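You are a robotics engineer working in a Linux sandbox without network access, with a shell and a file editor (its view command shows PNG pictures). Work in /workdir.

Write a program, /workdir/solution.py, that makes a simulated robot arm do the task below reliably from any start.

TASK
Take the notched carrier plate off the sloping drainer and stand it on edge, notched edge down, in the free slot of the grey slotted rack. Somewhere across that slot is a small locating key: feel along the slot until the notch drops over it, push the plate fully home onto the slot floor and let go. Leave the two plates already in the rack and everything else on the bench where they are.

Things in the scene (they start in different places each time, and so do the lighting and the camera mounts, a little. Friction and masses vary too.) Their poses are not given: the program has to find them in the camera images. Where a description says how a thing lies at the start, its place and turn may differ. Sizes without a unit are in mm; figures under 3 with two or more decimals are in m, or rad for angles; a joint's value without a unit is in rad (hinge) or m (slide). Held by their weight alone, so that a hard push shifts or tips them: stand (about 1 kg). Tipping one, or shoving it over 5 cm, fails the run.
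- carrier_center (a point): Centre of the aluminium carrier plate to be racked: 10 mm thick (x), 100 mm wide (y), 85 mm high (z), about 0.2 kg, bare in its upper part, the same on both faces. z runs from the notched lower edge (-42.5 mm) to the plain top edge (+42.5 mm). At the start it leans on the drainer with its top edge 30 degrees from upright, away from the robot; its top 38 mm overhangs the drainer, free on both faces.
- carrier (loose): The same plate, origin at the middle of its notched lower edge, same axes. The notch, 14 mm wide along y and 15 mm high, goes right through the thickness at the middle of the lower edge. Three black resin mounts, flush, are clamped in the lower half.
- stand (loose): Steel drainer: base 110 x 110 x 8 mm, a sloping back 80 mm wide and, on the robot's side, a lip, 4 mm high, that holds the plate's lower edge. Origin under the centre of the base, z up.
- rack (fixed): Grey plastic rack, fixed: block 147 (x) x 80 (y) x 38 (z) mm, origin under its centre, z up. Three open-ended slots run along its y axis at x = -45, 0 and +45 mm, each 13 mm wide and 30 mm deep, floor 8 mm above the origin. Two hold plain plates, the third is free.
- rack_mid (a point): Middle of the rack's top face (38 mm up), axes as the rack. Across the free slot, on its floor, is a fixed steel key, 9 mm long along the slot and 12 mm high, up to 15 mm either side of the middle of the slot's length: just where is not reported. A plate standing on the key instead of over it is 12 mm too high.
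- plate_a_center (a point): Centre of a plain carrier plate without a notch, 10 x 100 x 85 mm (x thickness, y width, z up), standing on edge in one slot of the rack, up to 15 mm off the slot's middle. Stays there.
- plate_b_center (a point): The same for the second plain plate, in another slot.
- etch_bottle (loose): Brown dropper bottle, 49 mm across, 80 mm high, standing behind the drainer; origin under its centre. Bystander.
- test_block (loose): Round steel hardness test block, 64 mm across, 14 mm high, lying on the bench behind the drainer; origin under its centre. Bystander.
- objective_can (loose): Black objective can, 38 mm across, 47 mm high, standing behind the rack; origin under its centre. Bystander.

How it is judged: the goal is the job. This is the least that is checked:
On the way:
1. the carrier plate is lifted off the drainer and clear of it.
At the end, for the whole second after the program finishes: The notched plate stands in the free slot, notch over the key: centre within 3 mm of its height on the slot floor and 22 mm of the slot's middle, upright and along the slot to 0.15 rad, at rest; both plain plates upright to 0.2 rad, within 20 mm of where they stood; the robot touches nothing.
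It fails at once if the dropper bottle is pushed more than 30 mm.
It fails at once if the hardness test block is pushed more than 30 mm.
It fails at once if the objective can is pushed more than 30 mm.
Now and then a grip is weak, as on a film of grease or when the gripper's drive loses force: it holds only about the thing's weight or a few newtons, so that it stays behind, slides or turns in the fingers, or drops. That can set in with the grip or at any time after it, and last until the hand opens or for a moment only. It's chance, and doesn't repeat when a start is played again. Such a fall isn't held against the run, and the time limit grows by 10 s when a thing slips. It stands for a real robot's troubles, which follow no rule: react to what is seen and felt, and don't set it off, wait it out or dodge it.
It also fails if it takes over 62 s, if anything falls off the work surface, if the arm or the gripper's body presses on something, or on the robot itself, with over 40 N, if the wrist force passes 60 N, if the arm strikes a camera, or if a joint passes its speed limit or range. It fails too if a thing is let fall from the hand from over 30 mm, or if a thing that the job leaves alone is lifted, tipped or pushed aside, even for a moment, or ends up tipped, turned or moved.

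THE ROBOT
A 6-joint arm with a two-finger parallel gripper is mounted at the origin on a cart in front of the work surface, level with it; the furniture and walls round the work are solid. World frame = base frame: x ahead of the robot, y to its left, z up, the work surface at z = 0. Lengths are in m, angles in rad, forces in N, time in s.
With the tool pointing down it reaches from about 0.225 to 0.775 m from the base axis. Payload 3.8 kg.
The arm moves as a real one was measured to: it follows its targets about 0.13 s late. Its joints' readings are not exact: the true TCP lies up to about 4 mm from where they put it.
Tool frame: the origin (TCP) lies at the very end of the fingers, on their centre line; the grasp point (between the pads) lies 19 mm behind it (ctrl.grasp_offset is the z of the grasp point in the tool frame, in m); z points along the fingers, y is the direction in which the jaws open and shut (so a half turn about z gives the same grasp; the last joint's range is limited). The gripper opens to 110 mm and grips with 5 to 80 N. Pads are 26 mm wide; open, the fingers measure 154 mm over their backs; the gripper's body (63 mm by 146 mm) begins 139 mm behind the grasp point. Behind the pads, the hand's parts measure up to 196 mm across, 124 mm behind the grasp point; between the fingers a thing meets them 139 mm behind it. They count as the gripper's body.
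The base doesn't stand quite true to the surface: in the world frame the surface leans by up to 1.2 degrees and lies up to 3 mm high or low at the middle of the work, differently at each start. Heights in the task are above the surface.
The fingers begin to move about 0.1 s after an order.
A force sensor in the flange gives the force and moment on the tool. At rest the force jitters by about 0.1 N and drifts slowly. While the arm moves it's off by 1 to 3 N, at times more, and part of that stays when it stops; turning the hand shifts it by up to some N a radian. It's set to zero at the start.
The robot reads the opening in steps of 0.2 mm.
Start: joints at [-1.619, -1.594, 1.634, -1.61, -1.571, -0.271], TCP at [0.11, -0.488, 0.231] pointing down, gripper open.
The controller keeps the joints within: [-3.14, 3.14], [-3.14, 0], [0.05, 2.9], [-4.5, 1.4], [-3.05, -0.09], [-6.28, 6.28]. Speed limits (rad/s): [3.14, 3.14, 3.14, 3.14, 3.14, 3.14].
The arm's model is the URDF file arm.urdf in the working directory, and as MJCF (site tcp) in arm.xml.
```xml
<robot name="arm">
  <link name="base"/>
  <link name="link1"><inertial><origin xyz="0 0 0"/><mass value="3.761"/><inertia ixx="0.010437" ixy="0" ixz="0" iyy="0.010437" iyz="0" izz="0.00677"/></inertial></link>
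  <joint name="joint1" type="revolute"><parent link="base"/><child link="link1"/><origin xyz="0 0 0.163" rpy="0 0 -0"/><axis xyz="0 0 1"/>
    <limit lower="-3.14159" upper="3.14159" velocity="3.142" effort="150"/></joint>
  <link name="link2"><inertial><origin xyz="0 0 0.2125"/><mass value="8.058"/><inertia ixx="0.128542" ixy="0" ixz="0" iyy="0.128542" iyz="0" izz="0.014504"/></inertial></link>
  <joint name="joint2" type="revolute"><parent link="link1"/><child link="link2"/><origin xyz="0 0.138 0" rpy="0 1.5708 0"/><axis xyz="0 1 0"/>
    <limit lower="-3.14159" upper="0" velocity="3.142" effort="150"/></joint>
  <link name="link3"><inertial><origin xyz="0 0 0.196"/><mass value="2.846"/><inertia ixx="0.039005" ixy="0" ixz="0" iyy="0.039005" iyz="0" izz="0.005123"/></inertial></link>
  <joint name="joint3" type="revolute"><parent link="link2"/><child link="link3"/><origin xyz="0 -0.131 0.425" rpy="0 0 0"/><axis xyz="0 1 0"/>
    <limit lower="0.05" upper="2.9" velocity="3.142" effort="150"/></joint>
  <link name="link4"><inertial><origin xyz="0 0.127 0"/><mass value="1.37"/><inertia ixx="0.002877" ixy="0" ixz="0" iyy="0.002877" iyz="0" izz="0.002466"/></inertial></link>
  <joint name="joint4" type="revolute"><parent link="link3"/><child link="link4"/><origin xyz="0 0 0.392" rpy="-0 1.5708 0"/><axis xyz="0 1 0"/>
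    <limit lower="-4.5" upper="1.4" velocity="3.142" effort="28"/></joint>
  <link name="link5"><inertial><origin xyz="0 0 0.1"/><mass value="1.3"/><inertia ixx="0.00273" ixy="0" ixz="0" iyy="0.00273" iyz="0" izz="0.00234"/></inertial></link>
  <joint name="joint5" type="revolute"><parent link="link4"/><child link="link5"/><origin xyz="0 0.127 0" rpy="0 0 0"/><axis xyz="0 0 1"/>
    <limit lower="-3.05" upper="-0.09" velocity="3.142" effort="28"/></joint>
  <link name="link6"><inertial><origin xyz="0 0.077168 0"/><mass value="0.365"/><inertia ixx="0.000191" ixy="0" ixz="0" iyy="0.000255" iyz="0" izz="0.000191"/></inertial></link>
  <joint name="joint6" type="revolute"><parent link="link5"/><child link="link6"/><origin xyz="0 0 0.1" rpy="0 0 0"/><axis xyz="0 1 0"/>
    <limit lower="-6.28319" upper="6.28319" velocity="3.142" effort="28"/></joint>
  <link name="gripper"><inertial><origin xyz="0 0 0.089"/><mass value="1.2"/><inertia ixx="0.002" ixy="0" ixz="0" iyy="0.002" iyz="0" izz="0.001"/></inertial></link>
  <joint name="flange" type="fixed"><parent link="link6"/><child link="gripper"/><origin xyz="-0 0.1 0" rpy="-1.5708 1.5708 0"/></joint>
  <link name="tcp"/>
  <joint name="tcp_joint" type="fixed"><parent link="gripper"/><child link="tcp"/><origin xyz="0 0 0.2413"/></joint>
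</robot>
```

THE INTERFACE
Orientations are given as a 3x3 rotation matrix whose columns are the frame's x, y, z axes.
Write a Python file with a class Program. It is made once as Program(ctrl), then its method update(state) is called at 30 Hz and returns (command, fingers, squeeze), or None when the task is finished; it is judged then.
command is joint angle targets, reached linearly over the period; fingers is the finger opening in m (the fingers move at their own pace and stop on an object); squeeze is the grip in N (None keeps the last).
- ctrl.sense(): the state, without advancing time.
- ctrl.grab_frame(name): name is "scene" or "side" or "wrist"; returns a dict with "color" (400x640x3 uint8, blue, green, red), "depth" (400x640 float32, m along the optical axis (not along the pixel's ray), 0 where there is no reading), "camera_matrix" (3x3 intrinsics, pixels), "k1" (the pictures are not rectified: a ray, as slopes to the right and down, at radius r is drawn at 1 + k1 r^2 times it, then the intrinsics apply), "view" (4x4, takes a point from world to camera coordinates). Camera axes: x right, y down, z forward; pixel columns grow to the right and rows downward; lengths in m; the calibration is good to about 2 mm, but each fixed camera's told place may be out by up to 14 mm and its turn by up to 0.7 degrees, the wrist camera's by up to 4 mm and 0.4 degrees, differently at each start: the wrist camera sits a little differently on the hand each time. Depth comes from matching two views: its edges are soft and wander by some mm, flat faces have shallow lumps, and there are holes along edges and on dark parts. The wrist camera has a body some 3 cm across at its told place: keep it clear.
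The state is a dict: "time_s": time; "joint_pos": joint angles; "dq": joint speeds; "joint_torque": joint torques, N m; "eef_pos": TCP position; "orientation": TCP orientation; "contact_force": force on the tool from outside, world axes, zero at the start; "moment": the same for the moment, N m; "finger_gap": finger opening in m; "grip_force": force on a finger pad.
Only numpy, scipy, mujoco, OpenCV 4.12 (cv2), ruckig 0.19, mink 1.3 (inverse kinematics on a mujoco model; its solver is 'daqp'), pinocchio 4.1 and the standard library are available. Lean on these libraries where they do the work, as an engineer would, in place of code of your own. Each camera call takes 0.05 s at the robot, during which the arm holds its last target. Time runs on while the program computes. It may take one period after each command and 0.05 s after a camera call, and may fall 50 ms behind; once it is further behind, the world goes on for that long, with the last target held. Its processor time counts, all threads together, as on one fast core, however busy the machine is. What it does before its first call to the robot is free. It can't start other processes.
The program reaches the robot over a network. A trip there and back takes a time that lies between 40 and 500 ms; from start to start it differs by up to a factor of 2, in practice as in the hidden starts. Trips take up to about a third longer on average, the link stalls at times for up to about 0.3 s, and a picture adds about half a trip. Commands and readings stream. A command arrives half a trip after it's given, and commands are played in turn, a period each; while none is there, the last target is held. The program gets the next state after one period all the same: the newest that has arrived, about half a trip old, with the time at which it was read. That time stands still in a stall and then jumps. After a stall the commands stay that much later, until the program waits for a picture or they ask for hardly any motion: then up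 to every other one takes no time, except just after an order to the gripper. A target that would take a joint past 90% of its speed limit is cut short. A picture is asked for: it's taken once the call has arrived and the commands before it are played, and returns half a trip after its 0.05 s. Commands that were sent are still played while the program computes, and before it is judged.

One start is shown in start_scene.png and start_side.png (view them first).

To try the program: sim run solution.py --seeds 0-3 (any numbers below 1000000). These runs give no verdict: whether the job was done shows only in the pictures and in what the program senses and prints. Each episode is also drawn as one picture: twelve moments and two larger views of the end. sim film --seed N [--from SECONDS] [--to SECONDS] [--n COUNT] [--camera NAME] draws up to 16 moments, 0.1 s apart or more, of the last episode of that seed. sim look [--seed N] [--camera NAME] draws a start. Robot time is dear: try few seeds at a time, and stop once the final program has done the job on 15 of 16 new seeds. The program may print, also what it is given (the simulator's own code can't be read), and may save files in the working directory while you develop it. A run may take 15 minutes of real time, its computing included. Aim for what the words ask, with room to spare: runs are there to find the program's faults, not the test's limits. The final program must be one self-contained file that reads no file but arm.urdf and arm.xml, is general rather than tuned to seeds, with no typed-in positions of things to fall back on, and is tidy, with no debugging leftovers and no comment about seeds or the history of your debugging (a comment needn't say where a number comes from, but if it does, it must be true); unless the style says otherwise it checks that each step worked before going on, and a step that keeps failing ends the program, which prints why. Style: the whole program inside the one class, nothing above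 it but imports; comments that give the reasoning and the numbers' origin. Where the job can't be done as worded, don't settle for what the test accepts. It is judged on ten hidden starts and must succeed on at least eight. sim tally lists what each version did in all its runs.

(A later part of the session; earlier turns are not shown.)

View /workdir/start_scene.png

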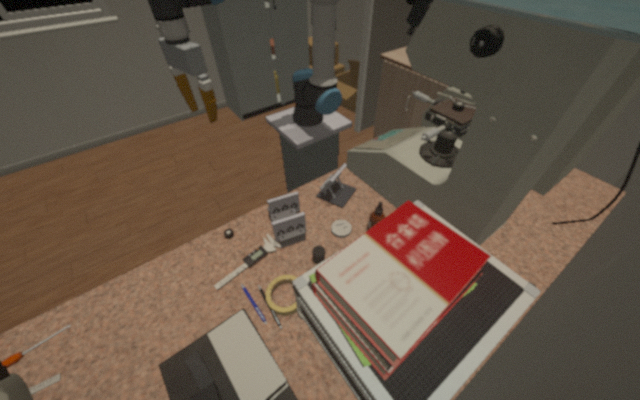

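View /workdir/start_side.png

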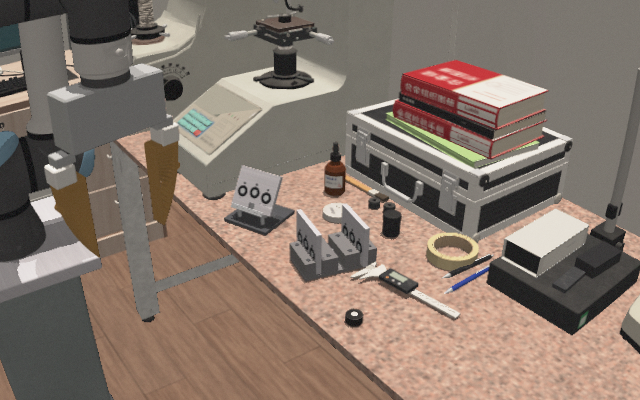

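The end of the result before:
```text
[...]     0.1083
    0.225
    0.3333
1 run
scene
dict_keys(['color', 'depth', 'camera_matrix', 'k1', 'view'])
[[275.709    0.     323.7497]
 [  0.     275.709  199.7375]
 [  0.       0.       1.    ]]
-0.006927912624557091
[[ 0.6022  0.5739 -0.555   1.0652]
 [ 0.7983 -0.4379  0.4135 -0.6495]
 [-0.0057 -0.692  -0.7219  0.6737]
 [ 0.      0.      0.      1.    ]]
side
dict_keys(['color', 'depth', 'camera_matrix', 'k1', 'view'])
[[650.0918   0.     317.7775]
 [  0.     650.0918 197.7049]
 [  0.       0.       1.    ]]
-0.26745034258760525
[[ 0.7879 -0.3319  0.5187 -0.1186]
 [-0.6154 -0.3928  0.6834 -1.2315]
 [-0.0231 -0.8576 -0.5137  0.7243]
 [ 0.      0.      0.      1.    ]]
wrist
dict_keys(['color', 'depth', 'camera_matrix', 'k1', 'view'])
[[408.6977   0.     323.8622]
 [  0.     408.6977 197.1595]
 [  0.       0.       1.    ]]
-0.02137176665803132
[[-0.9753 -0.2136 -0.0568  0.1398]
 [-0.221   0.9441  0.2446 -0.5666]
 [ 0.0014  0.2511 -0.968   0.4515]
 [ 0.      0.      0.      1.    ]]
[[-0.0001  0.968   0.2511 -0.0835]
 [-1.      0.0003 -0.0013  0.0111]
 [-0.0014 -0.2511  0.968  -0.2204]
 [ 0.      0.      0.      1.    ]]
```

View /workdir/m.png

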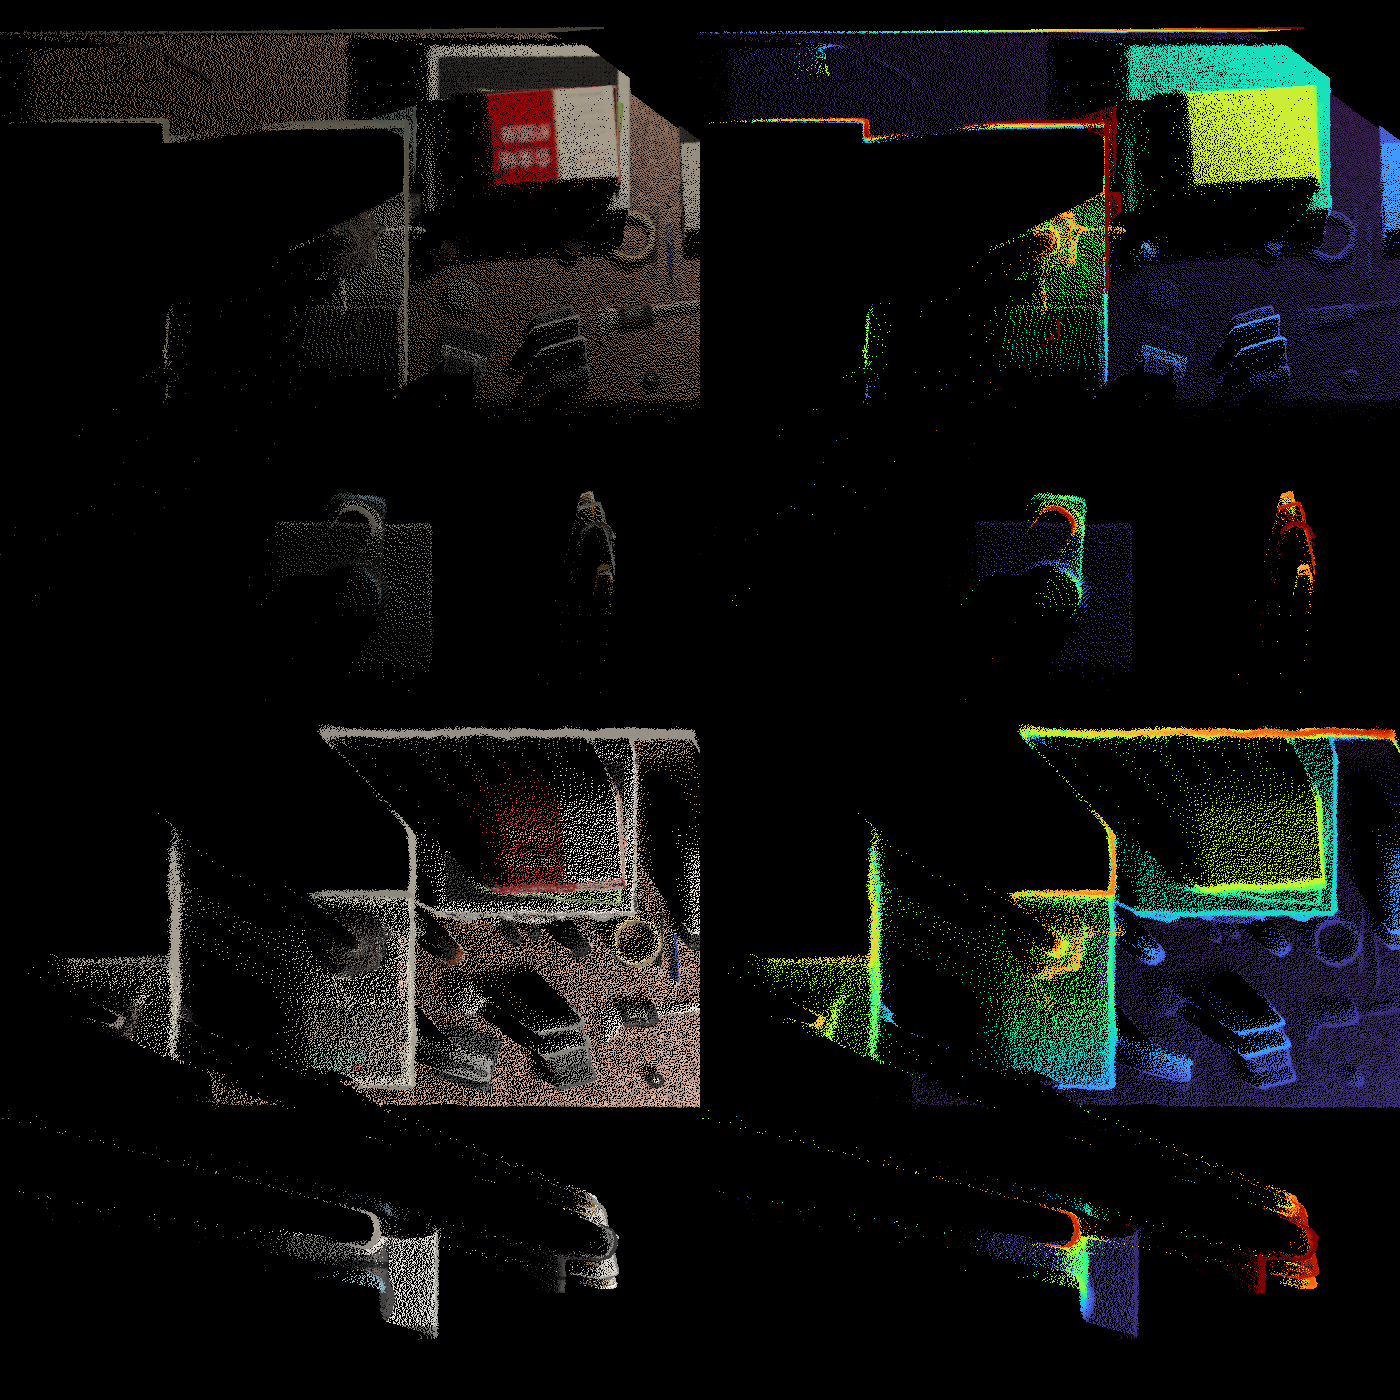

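```bash
cd /workdir; cat > cap1.py <<'E'
import numpy as np, pickle, time, mujoco, os
from scipy.spatial.transform import Rotation as Ro
class Program:
    def __init__(s,c):
        s.c=c; s.m=mujoco.MjModel.from_xml_path('arm.xml'); s.d=mujoco.MjData(s.m); s.g=s.run()
    def ik(s,p,R,q):
        q=q.copy();J=np.zeros((6,6))
        for i in range(50):
            s.d.qpos[:]=q;mujoco.mj_kinematics(s.m,s.d);mujoco.mj_comPos(s.m,s.d);mujoco.mj_jacSite(s.m,s.d,J[:3],J[3:],0)
            e=np.r_[p-s.d.site_xpos[0],Ro.from_matrix(R@s.d.site_xmat[0].reshape(3,3).T).as_rotvec()]
            dq=np.linalg.solve(J,e);q+=dq*min(1,.3/(abs(dq).max()+1e-9))
        return q
    def update(s,st):
        s.st=st
        return next(s.g,None)
    def run(s):
        out={'st':s.st,'w':[],'log':[]}
        for n in ('scene','side'): out[n]=s.c.grab_frame(n)
        q=s.st['joint_pos'];R=np.array([[0,1,0],[1,0,0],[0,0,-1.]])
        for p,T,g in (([.5,-.33,.22],1.6,.11),([.51,-.41,.13],.9,.11),([.49,-.25,.13],1.0,.03)):
            q1=s.ik(np.array(p),R,q);n=int(T*30)
            for i in range(1,n+16):
                t=min(1,i/n);c=q+(q1-q)*t**3*(10-15*t+6*t*t);out['log'].append((c,s.st));yield c,g,None
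            q=q1;f=s.c.grab_frame('wrist');f['st']=s.c.sense();out['w'].append(f)
        k=len([x for x in os.listdir('/workdir/d') if x.startswith('c')])
        pickle.dump(out,open('/workdir/d/c%d.pkl'%(time.time()*1000%1e8),'wb'))
E
sim run cap1.py --seeds 1-6; ls d; python -c "
import pickle,glob,cv2,numpy as np
r=[]
for fn in sorted(glob.glob('d/c*.pkl'))[:3]:
    o=pickle.load(open(fn,'rb'));r.append(np.hstack([f['color'] for f in o['w']]))
r.append(np.hstack([cv2.applyColorMap(np.clip((f['depth']-.15)*750,0,255).astype(np.uint8),cv2.COLORMAP_TURBO) for f in o['w']]))
cv2.imwrite('m.png',np.vstack(r))"
```

View /workdir/m.png

```text
seed 1: ran (6.92 s)
  peaks (forces smoothed over 0.04 s; joint_speed as a share of its limit): {'wrist_N': 2.92, 'joint_speed': 0.37}
seed 2: ran (7.03 s)
  peaks (forces smoothed over 0.04 s; joint_speed as a share of its limit): {'wrist_N': 1.57, 'joint_speed': 0.38}
seed 3: ran (6.91 s)
  peaks (forces smoothed over 0.04 s; joint_speed as a share of its limit): {'wrist_N': 1.56, 'joint_speed': 0.37}
seed 4: ran (7.18 s)
  peaks (forces smoothed over 0.04 s; joint_speed as a share of its limit): {'wrist_N': 1.84, 'joint_speed': 0.38}
seed 5: ran (7.07 s)
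  peaks (forces smoothed over 0.04 s; joint_speed as a share of its limit): {'wrist_N': 1.57, 'joint_speed': 0.38}
seed 6: ran (7.13 s)
  peaks (forces smoothed over 0.04 s; joint_speed as a share of its limit): {'wrist_N': 4.6, 'joint_speed': 0.36}
seed 1 drawn, picture: /workdir/pics/film_7_1.png
seed 2 drawn, picture: /workdir/pics/film_7_2.png
seed 3 drawn, picture: /workdir/pics/film_7_3.png
seed 4 drawn, picture: /workdir/pics/film_7_4.png
seed 5 drawn, picture: /workdir/pics/film_7_5.png
seed 6 drawn, picture: /workdir/pics/film_7_6.png
6 run
c17419250.pkl
c17419852.pkl
c17420194.pkl
c17421361.pkl
c17425768.pkl
c17426273.pkl
start.pkl
```

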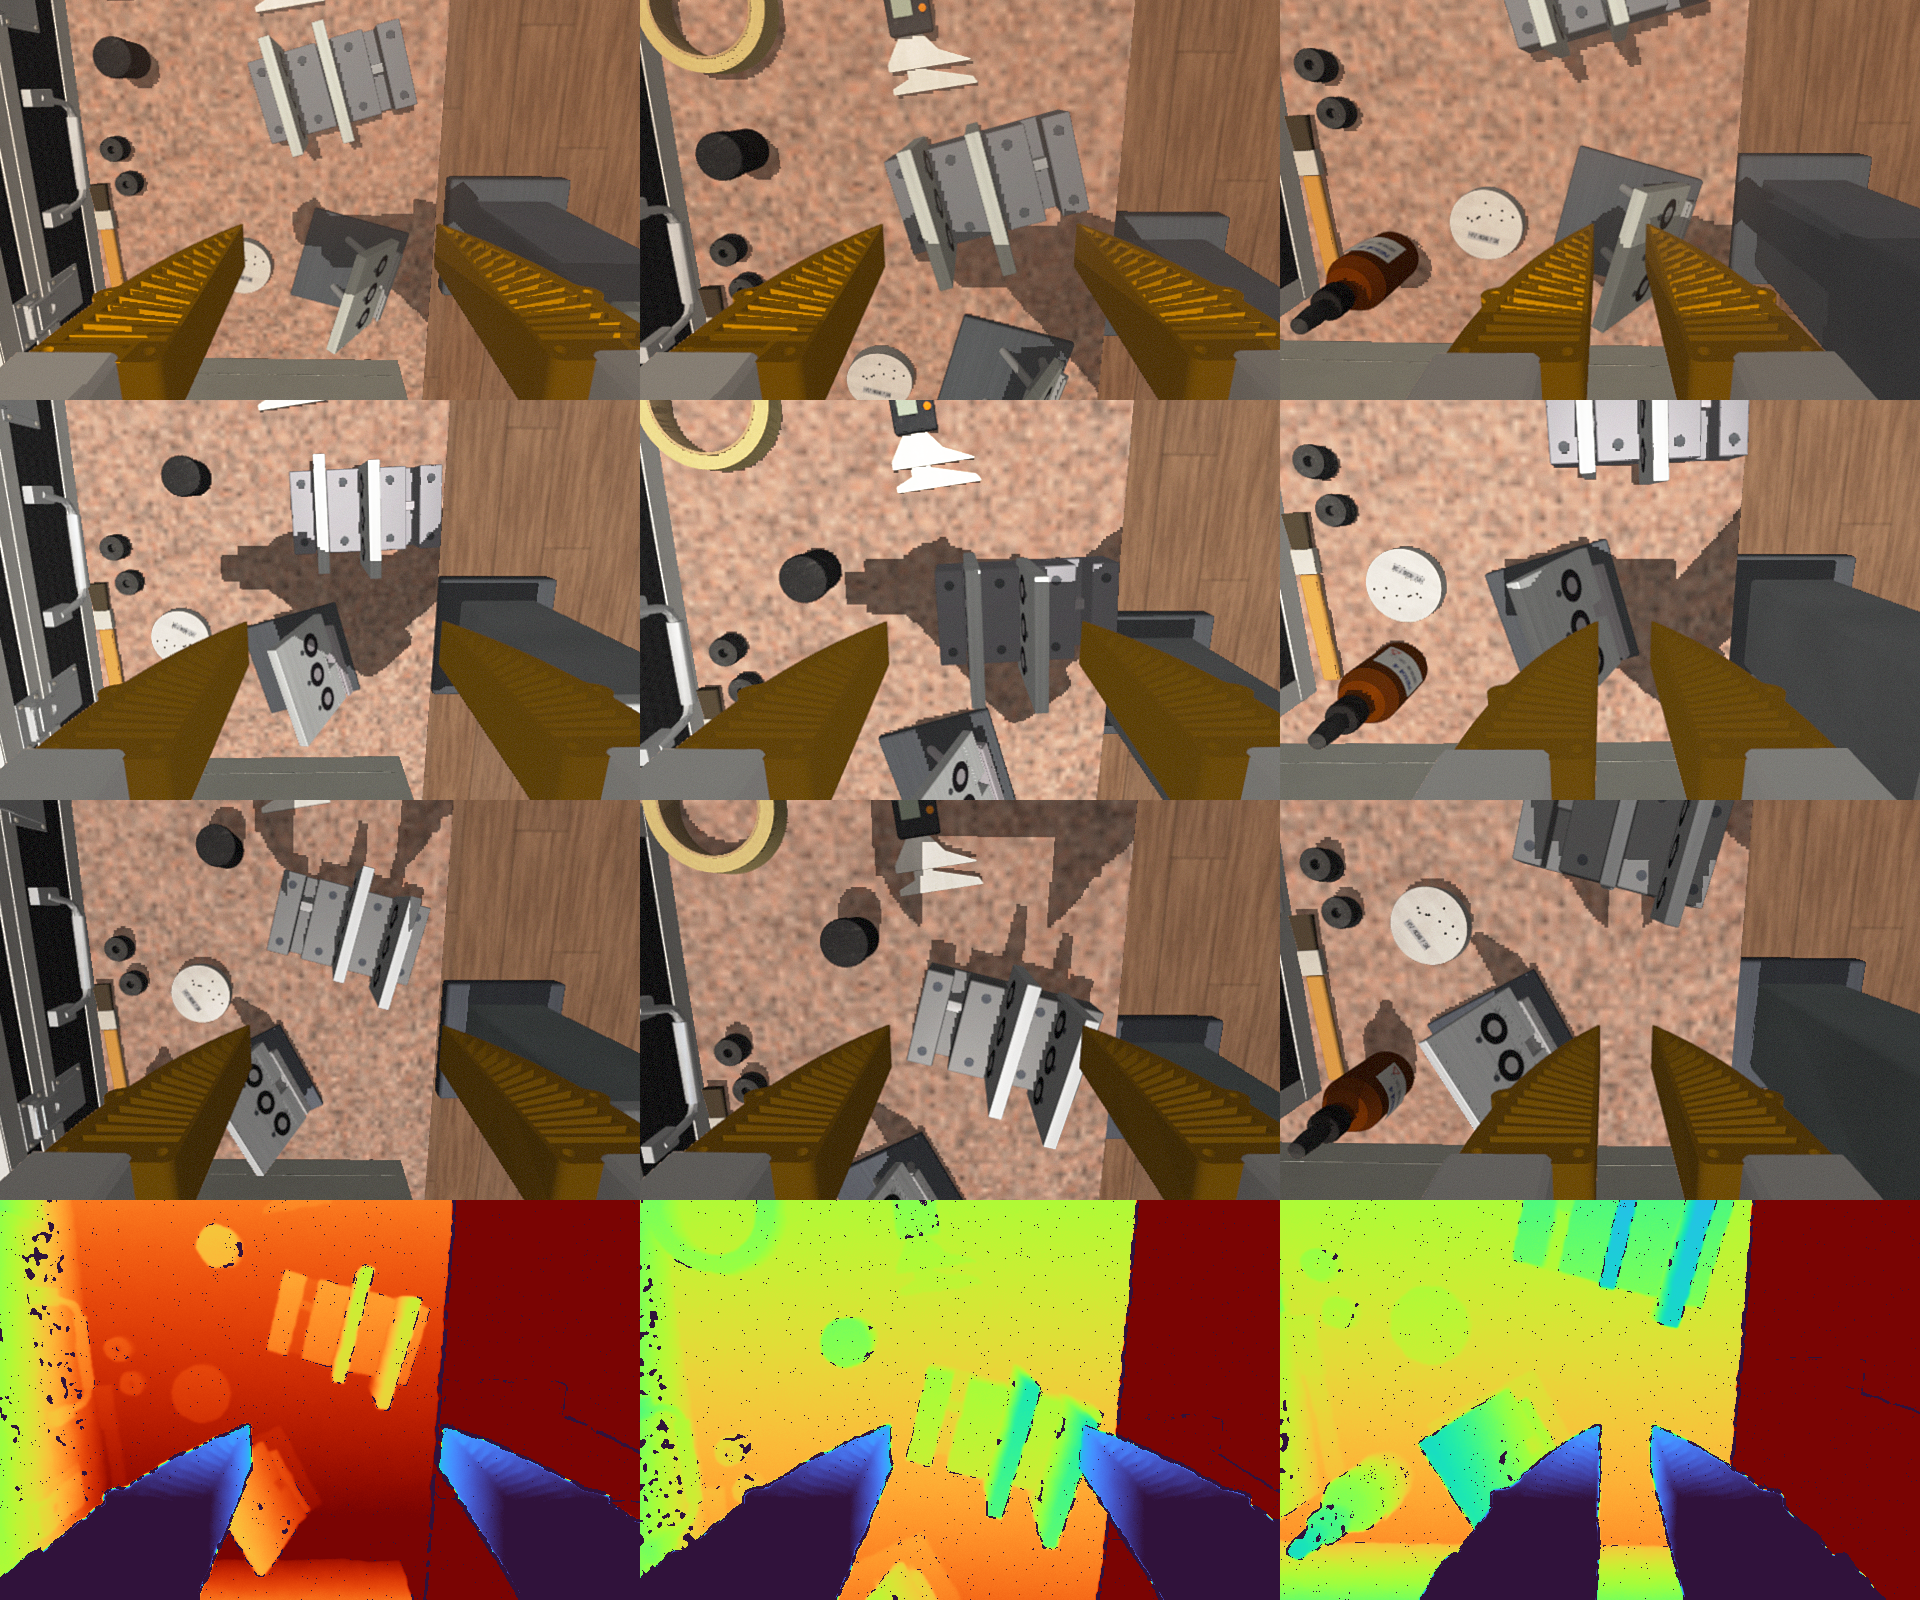

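```bash
cd /workdir; i=0; for f in d/c*.pkl; do mv $f d/a$i.pkl; i=$((i+1)); done; cat > u.py <<'E'
import pickle,numpy as np,cv2,glob
np.set_printoptions(precision=4,suppress=True,linewidth=160)
def cloud(f):
    K=f['camera_matrix'];v,u=np.mgrid[:400,:640]
    x=(u-K[0,2])/K[0,0];y=(v-K[1,2])/K[1,1];a,b=x,y
    for i in range(8):
        s=1+f['k1']*(a*a+b*b);a=x/s;b=y/s
    d=f['depth'];P=np.stack([a*d,b*d,d],-1);T=np.linalg.inv(f['view'])
    return P@T[:3,:3].T+T[:3,3]
def top(P,c,half,res,zmax):
    n=int(2*half/res);im=np.zeros((n,n,3),np.uint8);P=P[np.argsort(P[:,2])]
    r=((c[0]+half-P[:,0])/res).astype(int);k=((c[1]+half-P[:,1])/res).astype(int);m=(r>=0)&(r<n)&(k>=0)&(k<n)&(P[:,2]>-.03)
    im[r[m],k[m]]=cv2.applyColorMap(np.clip((P[m,2]+.01)/zmax*255,0,255).astype(np.uint8)[:,None],cv2.COLORMAP_TURBO)[:,0]
    return im
E
cat > v1.py <<'E'
from u import *
rows=[]
for i in range(6):
    o=pickle.load(open(f'd/a{i}.pkl','rb'))
    r=[]
    for f,res in ((o['side'],.003),(o['scene'],.004),(o['w'][0],.00125),(o['w'][1],.00125)):
        P=cloud(f)[f['depth']>0];r.append(cv2.resize(top(P,(.55,-.32),.225,res,.13),(360,360),interpolation=0))
    rows.append(np.hstack(r))
    f=o['w'][1];st=f['st'];T=np.eye(4);T[:3,:3]=st['orientation'];T[:3,3]=st['eef_pos']
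    print((np.linalg.inv(T)@np.linalg.inv(f['view']))[:3].ravel(),f['camera_matrix'].ravel()[[0,2,5]],f['k1'],st['eef_pos'],st['contact_force'])
    L=o['log'];c=np.array([l[0] for l in L]);q=np.array([l[1]['joint_pos'] for l in L]);t=np.array([l[1]['time_s'] for l in L])
    mid=(c[0,0]+c[60,0])/2;print('lag',(np.interp(mid,q[:60,0],np.arange(60))-np.interp(mid,c[:60,0],np.arange(60)))/30, np.diff(t).max(),(q[62]-c[62]))
cv2.imwrite('m.png',np.vstack(rows))
E
python v1.py
```

View /workdir/m.png

```text
[-0.0001  0.968   0.2511 -0.0835 -1.      0.0003 -0.0013  0.0111 -0.0014 -0.2511  0.968  -0.2204] [408.6977 323.8622 197.1595] -0.02137176665803132 [ 0.51 -0.41  0.13] [-0.9361  0.0027 -0.2428]
lag 0.20550240117387375 0.25 [-0. -0.  0.  0. -0. -0.]
[-0.0001  0.968   0.2511 -0.0835 -1.      0.0003 -0.0013  0.0111 -0.0014 -0.2511  0.968  -0.2204] [408.6977 323.8622 197.1595] -0.02137176665803132 [ 0.51 -0.41  0.13] [-0.0145 -0.147  -0.4463]
lag 0.20550240117387375 0.25 [-0. -0. -0. -0. -0. -0.]
[-0.0001  0.968   0.2511 -0.0835 -1.      0.0003 -0.0014  0.0111 -0.0014 -0.2511  0.968  -0.2204] [408.6977 323.8622 197.1595] -0.02137176665803132 [ 0.51 -0.41  0.13] [-0.1922 -0.6154  0.621 ]
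lag 0.2225135604965337 0.2833 [-0. -0.  0. -0. -0. -0.]
[-0.0001  0.968   0.2511 -0.0835 -1.      0.0003 -0.0013  0.0111 -0.0014 -0.2511  0.968  -0.2204] [408.6977 323.8622 197.1595] -0.02137176665803132 [ 0.51 -0.41  0.13] [0.0678 1.6234 0.2109]
lag 0.21418985421762382 0.3583999999999996 [-0. -0.  0. -0. -0. -0.]
[-0.0001  0.968   0.2511 -0.0835 -1.      0.0003 -0.0013  0.0111 -0.0014 -0.2511  0.968  -0.2204] [408.6977 323.8622 197.1595] -0.02137176665803132 [ 0.51 -0.41  0.13] [ 1.0065 -0.1979  0.4129]
lag 0.22251582774696743 0.2917 [-0. -0. -0.  0. -0. -0.]
[-0.0001  0.968   0.2511 -0.0835 -1.      0.0003 -0.0013  0.0111 -0.0014 -0.2511  0.968  -0.2204] [408.6977 323.8622 197.1595] -0.02137176665803132 [ 0.51 -0.41  0.13] [ 0.6293 -0.6371  0.0107]
lag 0.4364885394327036 0.3083 [-0.0003 -0.0001  0.0001  0.      0.     -0.0007]
```

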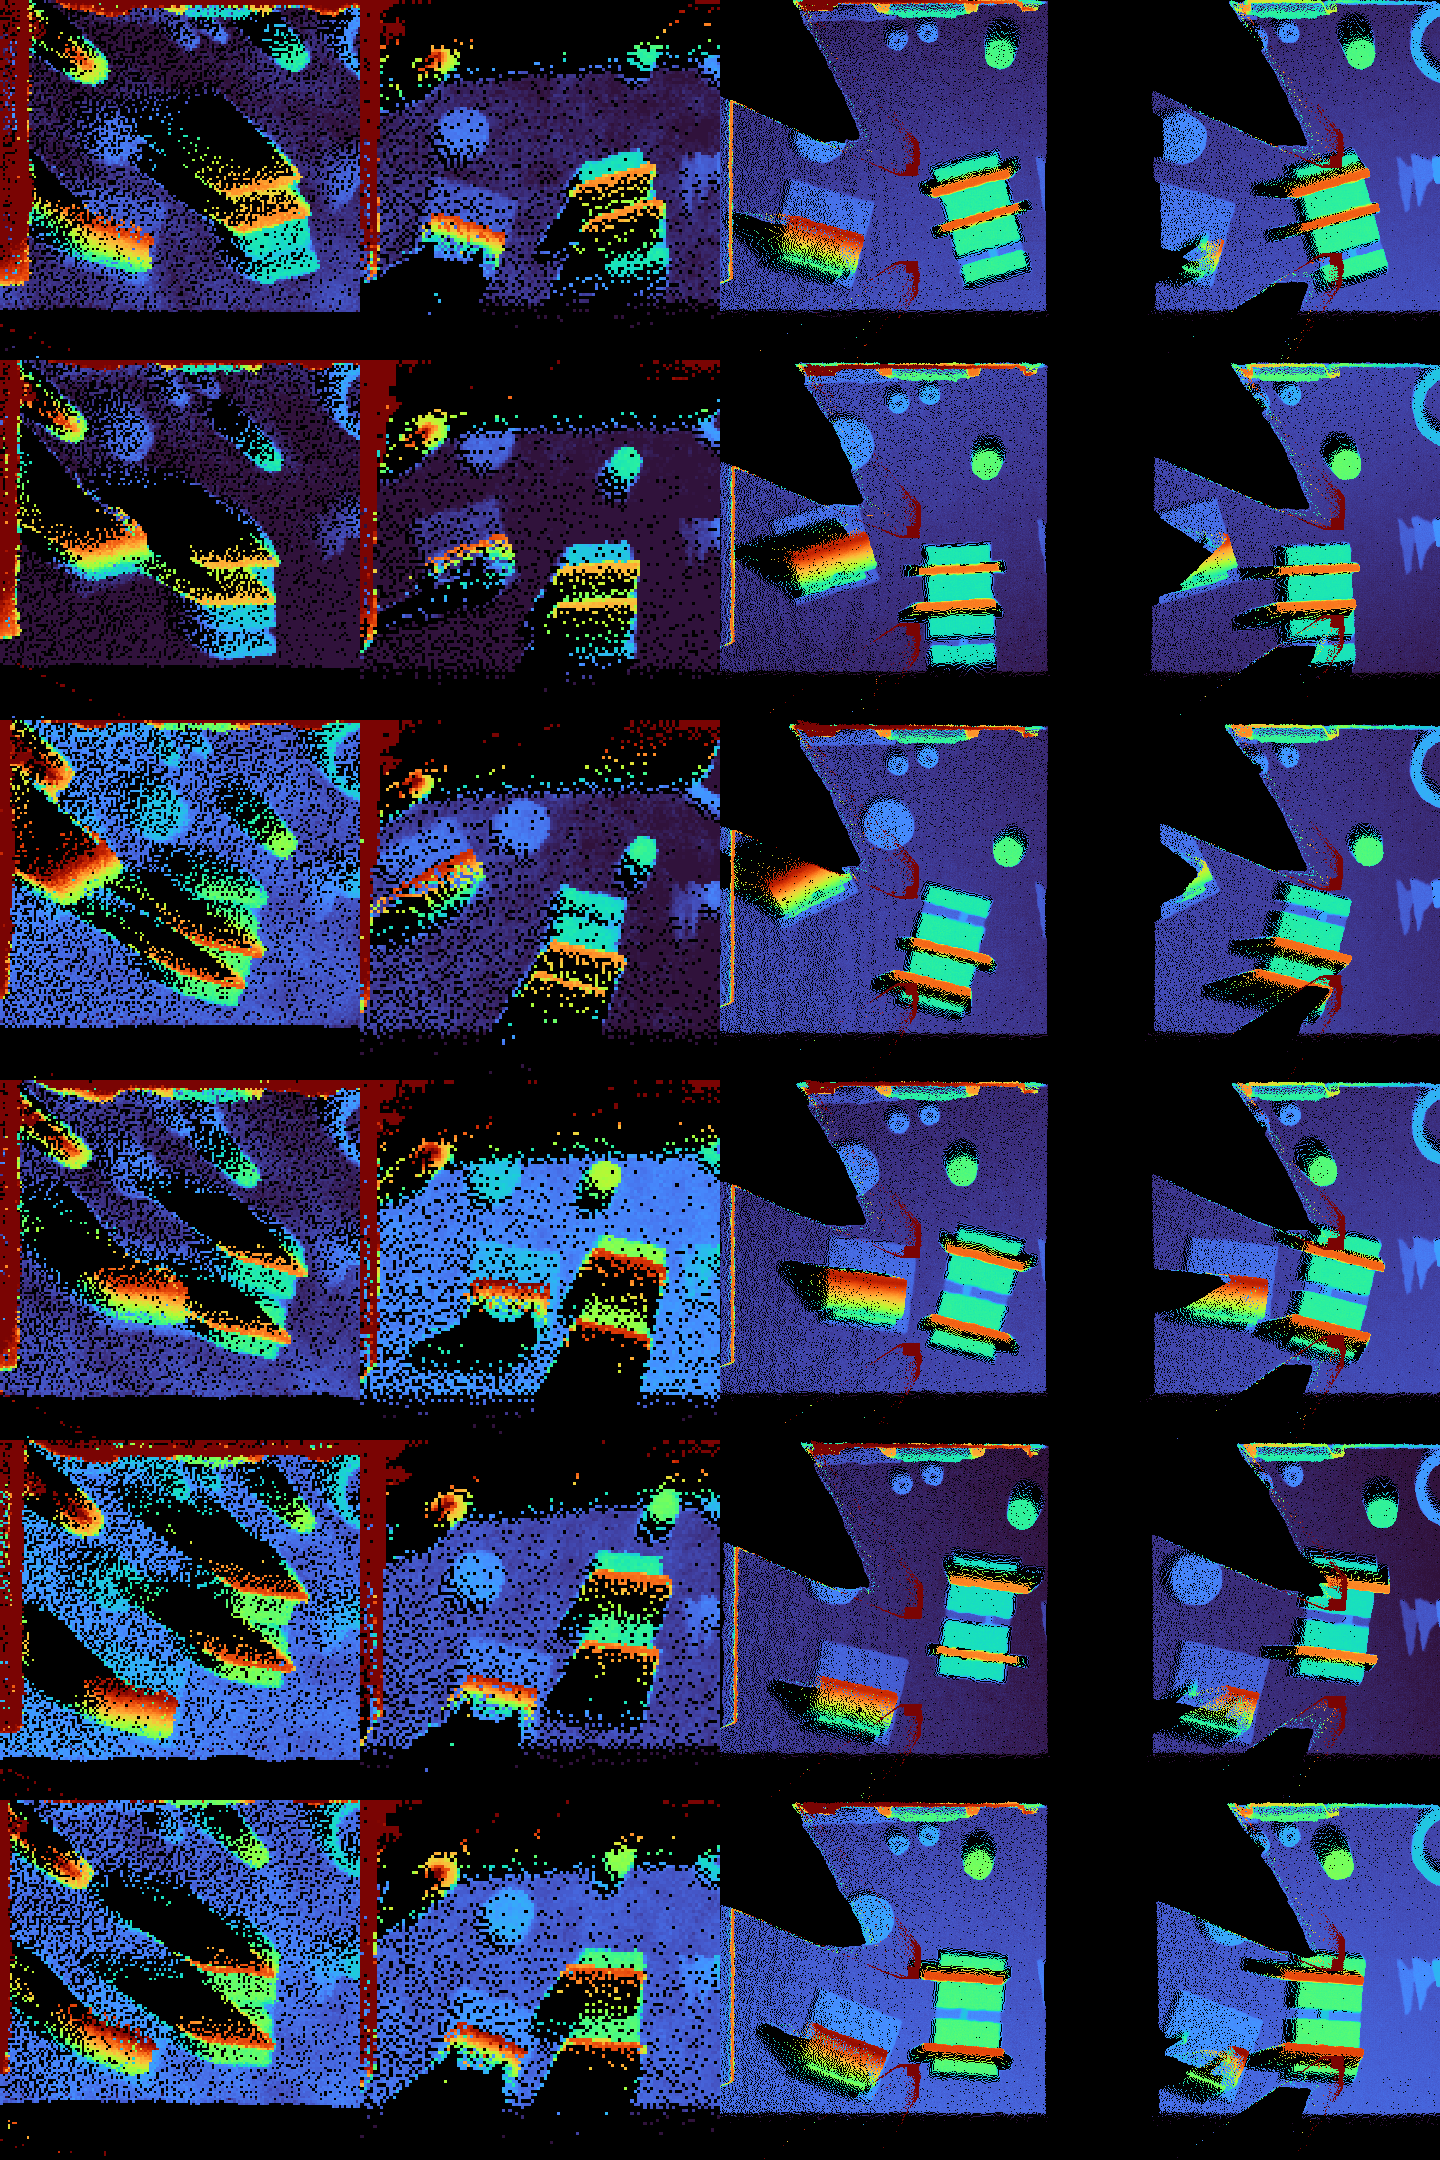

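```bash
cd /workdir; cat > v2.py <<'E'
from u import *
rows=[]
for i in (0,1,3,5):
    o=pickle.load(open(f'd/a{i}.pkl','rb'))
    rows.append(cv2.resize(np.hstack([o['w'][0]['color'][200:300,200:480],o['w'][1]['color'][200:300,200:480]]),None,fx=3.4,fy=3.4,interpolation=cv2.INTER_CUBIC))
cv2.imwrite('m.png',np.vstack(rows))
o=pickle.load(open('d/a3.pkl','rb'));f=o['w'][1]
a=cv2.resize(f['color'][90:320,220:480],None,fx=3.6,fy=3.6,interpolation=cv2.INTER_CUBIC)
b=cv2.resize(cv2.applyColorMap(np.clip((cloud(f)[90:320,220:480,2]+.005)*2400,0,255).astype(np.uint8),cv2.COLORMAP_TURBO),None,fx=3.6,fy=3.6,interpolation=0)
cv2.imwrite('m2.png',np.hstack([a,b]))
E
python v2.py
```

View /workdir/m.png

View /workdir/m2.png

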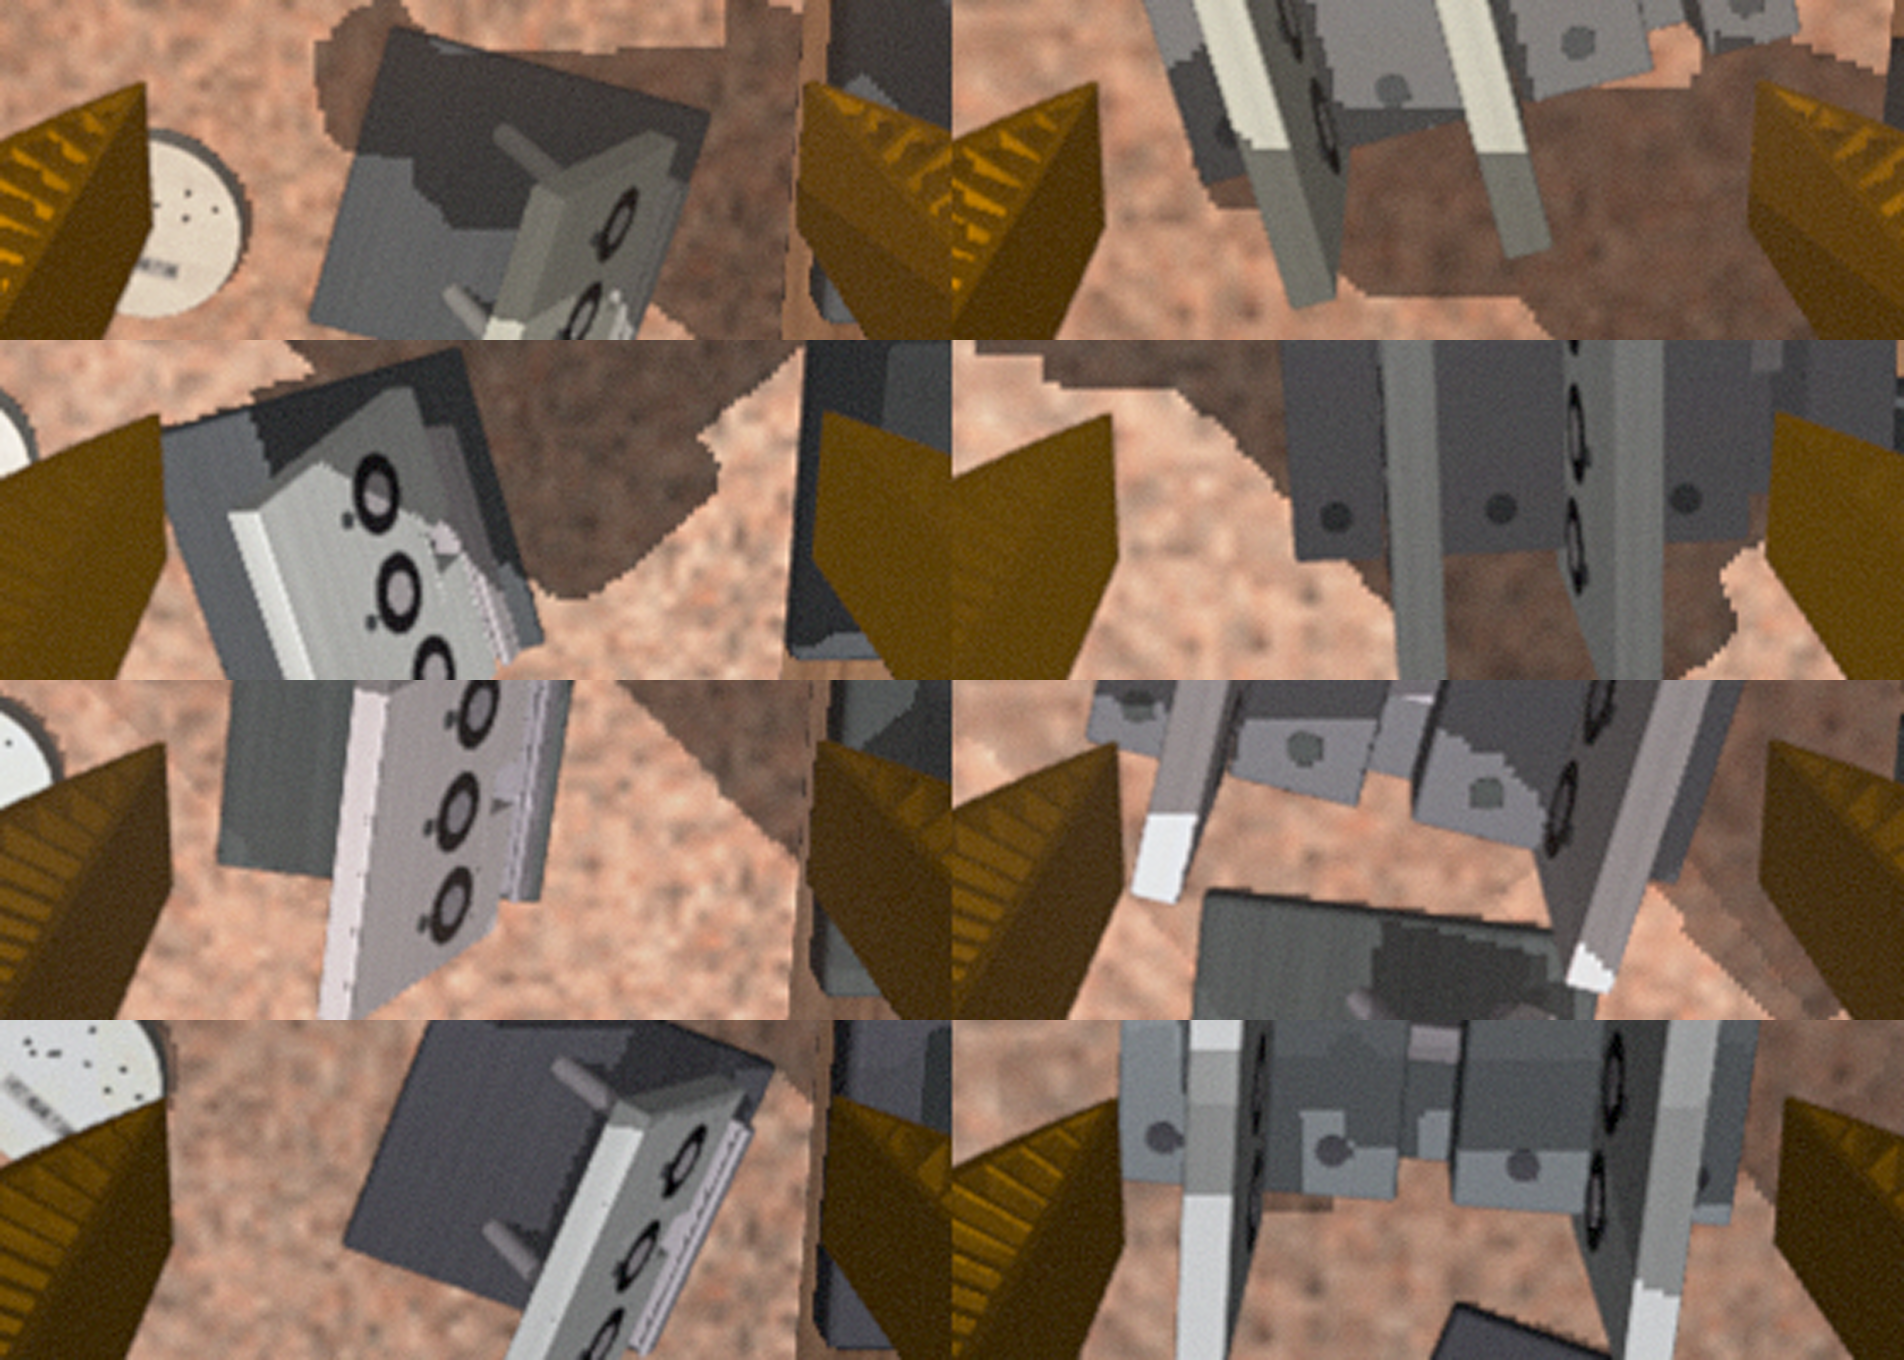

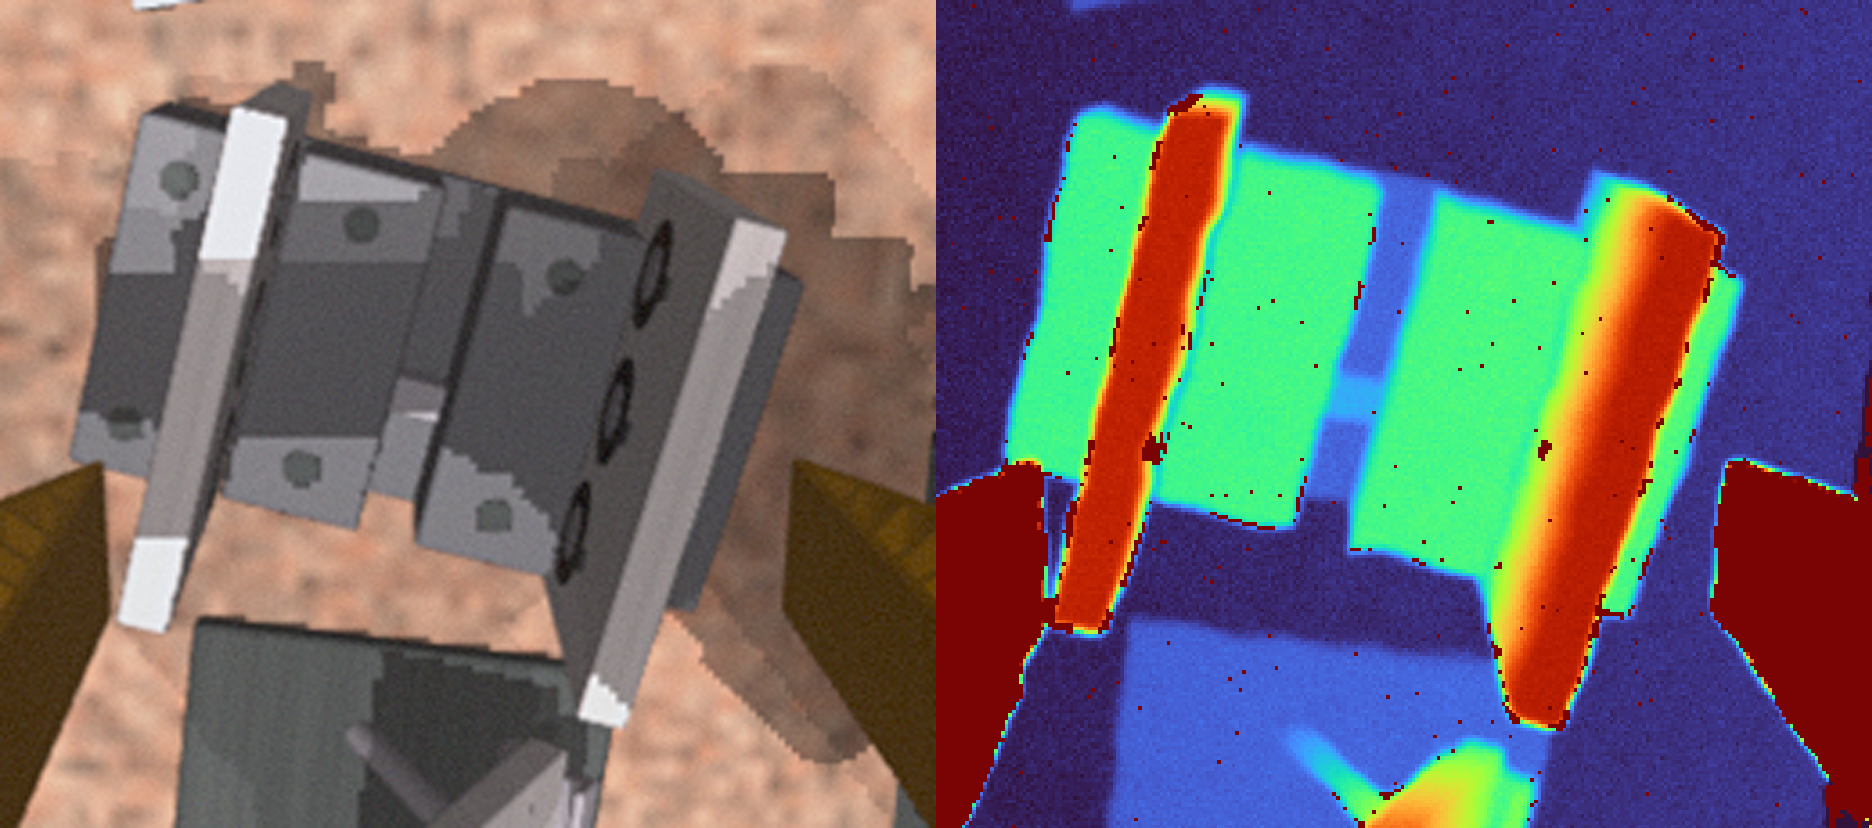

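```bash
cd /workdir; cat > v3.py <<'E'
from u import *
from scipy.optimize import least_squares
from scipy.spatial.transform import Rotation as Ro
def sub(p):
    g=np.convolve(p,[1,1,0,-1,-1],'same');g[:3]=0;g[-3:]=0;i=g.argmax();return i+.5*(g[i-1]-g[i+1])/(g[i-1]-2*g[i]+g[i+1])
for i in range(6):
  o=pickle.load(open(f'd/a{i}.pkl','rb'))
  for f in o['w'][:3]:
    c=f['color'].astype(np.float32)+4;Y=(c[...,1]-c[...,0])/(c[...,1]+c[...,0]);st=f['st'];g=st['finger_gap']/2
    m=(cv2.GaussianBlur(Y,(0,0),1)>.25)&(f['depth']<.26)
    T=np.eye(4);T[:3,:3]=st['orientation'];T[:3,3]=st['eef_pos'];V=f['view']@T;K=f['camera_matrix']
    C=[];L=[]
    for s,sl in ((-1,slice(100,340)),(1,slice(340,560))):
        v0=np.nonzero(m[200:,sl].sum(1)>1)[0][0]+200;u0=int(np.nonzero(m[v0,sl])[0].mean())+sl.start
        def row(v,uc): 
            us=uc+s*np.arange(-12,13);return uc+s*(sub(Y[v,us])-12)
        vs=np.arange(v0+5,v0+35);l1=np.polyfit(vs,[row(v,u0) for v in vs],1)
        vs=np.arange(v0+50,v0+70);l2=np.polyfit(vs,[row(v,np.nonzero(m[v,sl])[0][-1 if s<0 else 0]+sl.start) for v in vs],1)
        us=u0+s*np.arange(6,30);l3=np.polyfit(us,[v0-8+sub(Y[v0-8:v0+25,u]) for u in us],1)
        vf=(l2[1]-l1[1])/(l1[0]-l2[0]);vn=(l3[0]*l1[1]+l3[1])/(1-l3[0]*l1[0])
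        C+=[(np.polyval(l1,vn),vn),(np.polyval(l1,vf),vf)];L+=[(np.polyval(l2,v0+70),v0+70),(us[-1],np.polyval(l3,us[-1]))]
    def pr(P,x):
        P=(Ro.from_rotvec([0,0,x[4]]).apply(P)+x[:3])@V[:3,:3].T+V[:3,3];r=P[:,:2]/P[:,2:];return r*(1+f['k1']*(r*r).sum(1))[:,None]*K[0,0]+K[:2,2]
    def res(x):
        w=x[3];return (pr(np.array([[-w,g,0],[w,g,0],[-w,-g,0],[w,-g,0]]),x)-C).ravel()
    r=least_squares(res,[0,0,0,.01,0]);x=r.x;ex=[]
    for k,s in ((0,1),(2,-1)):
        a=least_squares(lambda p:(pr(np.array([[x[3]+p[0],s*g,p[1]]]),x)[0]-L[k]),[0,-.02]).x
        b=least_squares(lambda p:(pr(np.array([[-x[3],s*(g+p[0]),p[1]]]),x)[0]-L[k+1]),[0,-.02]).x
        ex+=[*a,*b]
    print(i,round(g*2e3,1),(x*1e3).round(2),abs(r.fun).max().round(2),(np.array(ex)*1e3).round(1))
E
python v3.py
```

```text
0 109.9 [ 1.07  2.02 -1.89 12.66 -4.07] 1.12 [  0.3 -34.   12.  -19.9   1.  -33.6  11.1 -18.6]
0 109.9 [ 1.48  2.18 -1.15 12.96 -3.69] 0.15 [ -0.2 -34.2  11.8 -20.7  -0.2 -35.3  11.5 -18.7]
0 30.0 [ 1.83  1.97 -0.97 13.72 19.19] 1.18 [  2.3 -28.4  14.9 -28.3  -3.6 -38.6  13.3 -22.2]
1 109.9 [-0.16 -0.54 -2.03 13.09 -2.13] 0.36 [ -0.1 -35.2  12.  -21.2  -0.4 -34.4  11.  -18.6]
1 109.9 [-0.3  -0.54 -2.28 12.94 -2.99] 0.24 [ -0.2 -35.5  12.3 -21.8  -0.1 -34.3  10.7 -17.8]
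1 30.0 [ -0.03  -0.72  -2.34  13.94 -20.52] 1.31 [ -9.8 -50.   15.1 -26.5   0.  -33.5  13.  -26.6]
2 109.9 [ 3.23 -1.55  0.3  13.32 -4.95] 1.22 [ -2.4 -36.7  12.2 -19.   -0.2 -34.9  10.7 -19.6]
2 109.9 [ 2.76 -1.6  -1.42 13.18  5.31] 0.88 [ -0.6 -34.9  12.  -20.8  -0.3 -33.6  10.6 -17.8]
2 30.0 [ -3.23  -1.19  -6.75   9.08 139.14] 6.89 [-13.  -74.8  15.2 -35.7   1.  -41.1  13.6 -11.6]
3 109.9 [-1.61 -0.55 -0.52 12.76  0.72] 0.9 [  1.7 -32.7  11.7 -21.8   0.  -35.   11.6 -16.5]
3 109.9 [-1.63 -0.59 -0.41 13.05  3.12] 3.24 [  1.3 -34.3  11.8 -23.6  -0.5 -35.3  10.7 -19. ]
3 30.0 [  -0.35    0.6   -33.94   24.72 -196.85] 47.92 [-19.2  -8.6   8.7  -9.2   2.4  22.3  10.9 -31.6]
4 109.9 [-2.98 -1.61  1.07 12.99  3.6 ] 0.36 [ -0.3 -36.6  12.3 -22.6  -0.2 -35.8  11.1 -17.5]
4 109.9 [-3.42 -1.91  0.55 12.58  8.55] 0.85 [  0.4 -36.8  12.3 -21.5   0.6 -35.9  10.9 -18. ]
4 30.0 [-4.91 -1.66 -2.39 12.21 27.39] 1.09 [ 6706020.1 13338885.        15.3      -29.1        0.5      -35.6       12.6      -20.2]
5 109.9 [-0.06 -1.69 -3.48 12.6  -5.91] 0.4 [  0.4 -34.1  12.1 -20.    0.5 -33.3  10.7 -17.8]
5 109.9 [-0.03 -1.85 -4.73 13.22  0.03] 1.22 [ -0.3 -32.5  11.6 -21.3  -0.5 -33.2  10.4 -18. ]
5 30.0 [   0.53   -1.45  -12.1    16.54 -114.93] 13.02 [-12.9 -38.6  12.9 -17.4   2.9 -15.3  11.9 -29.9]
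```

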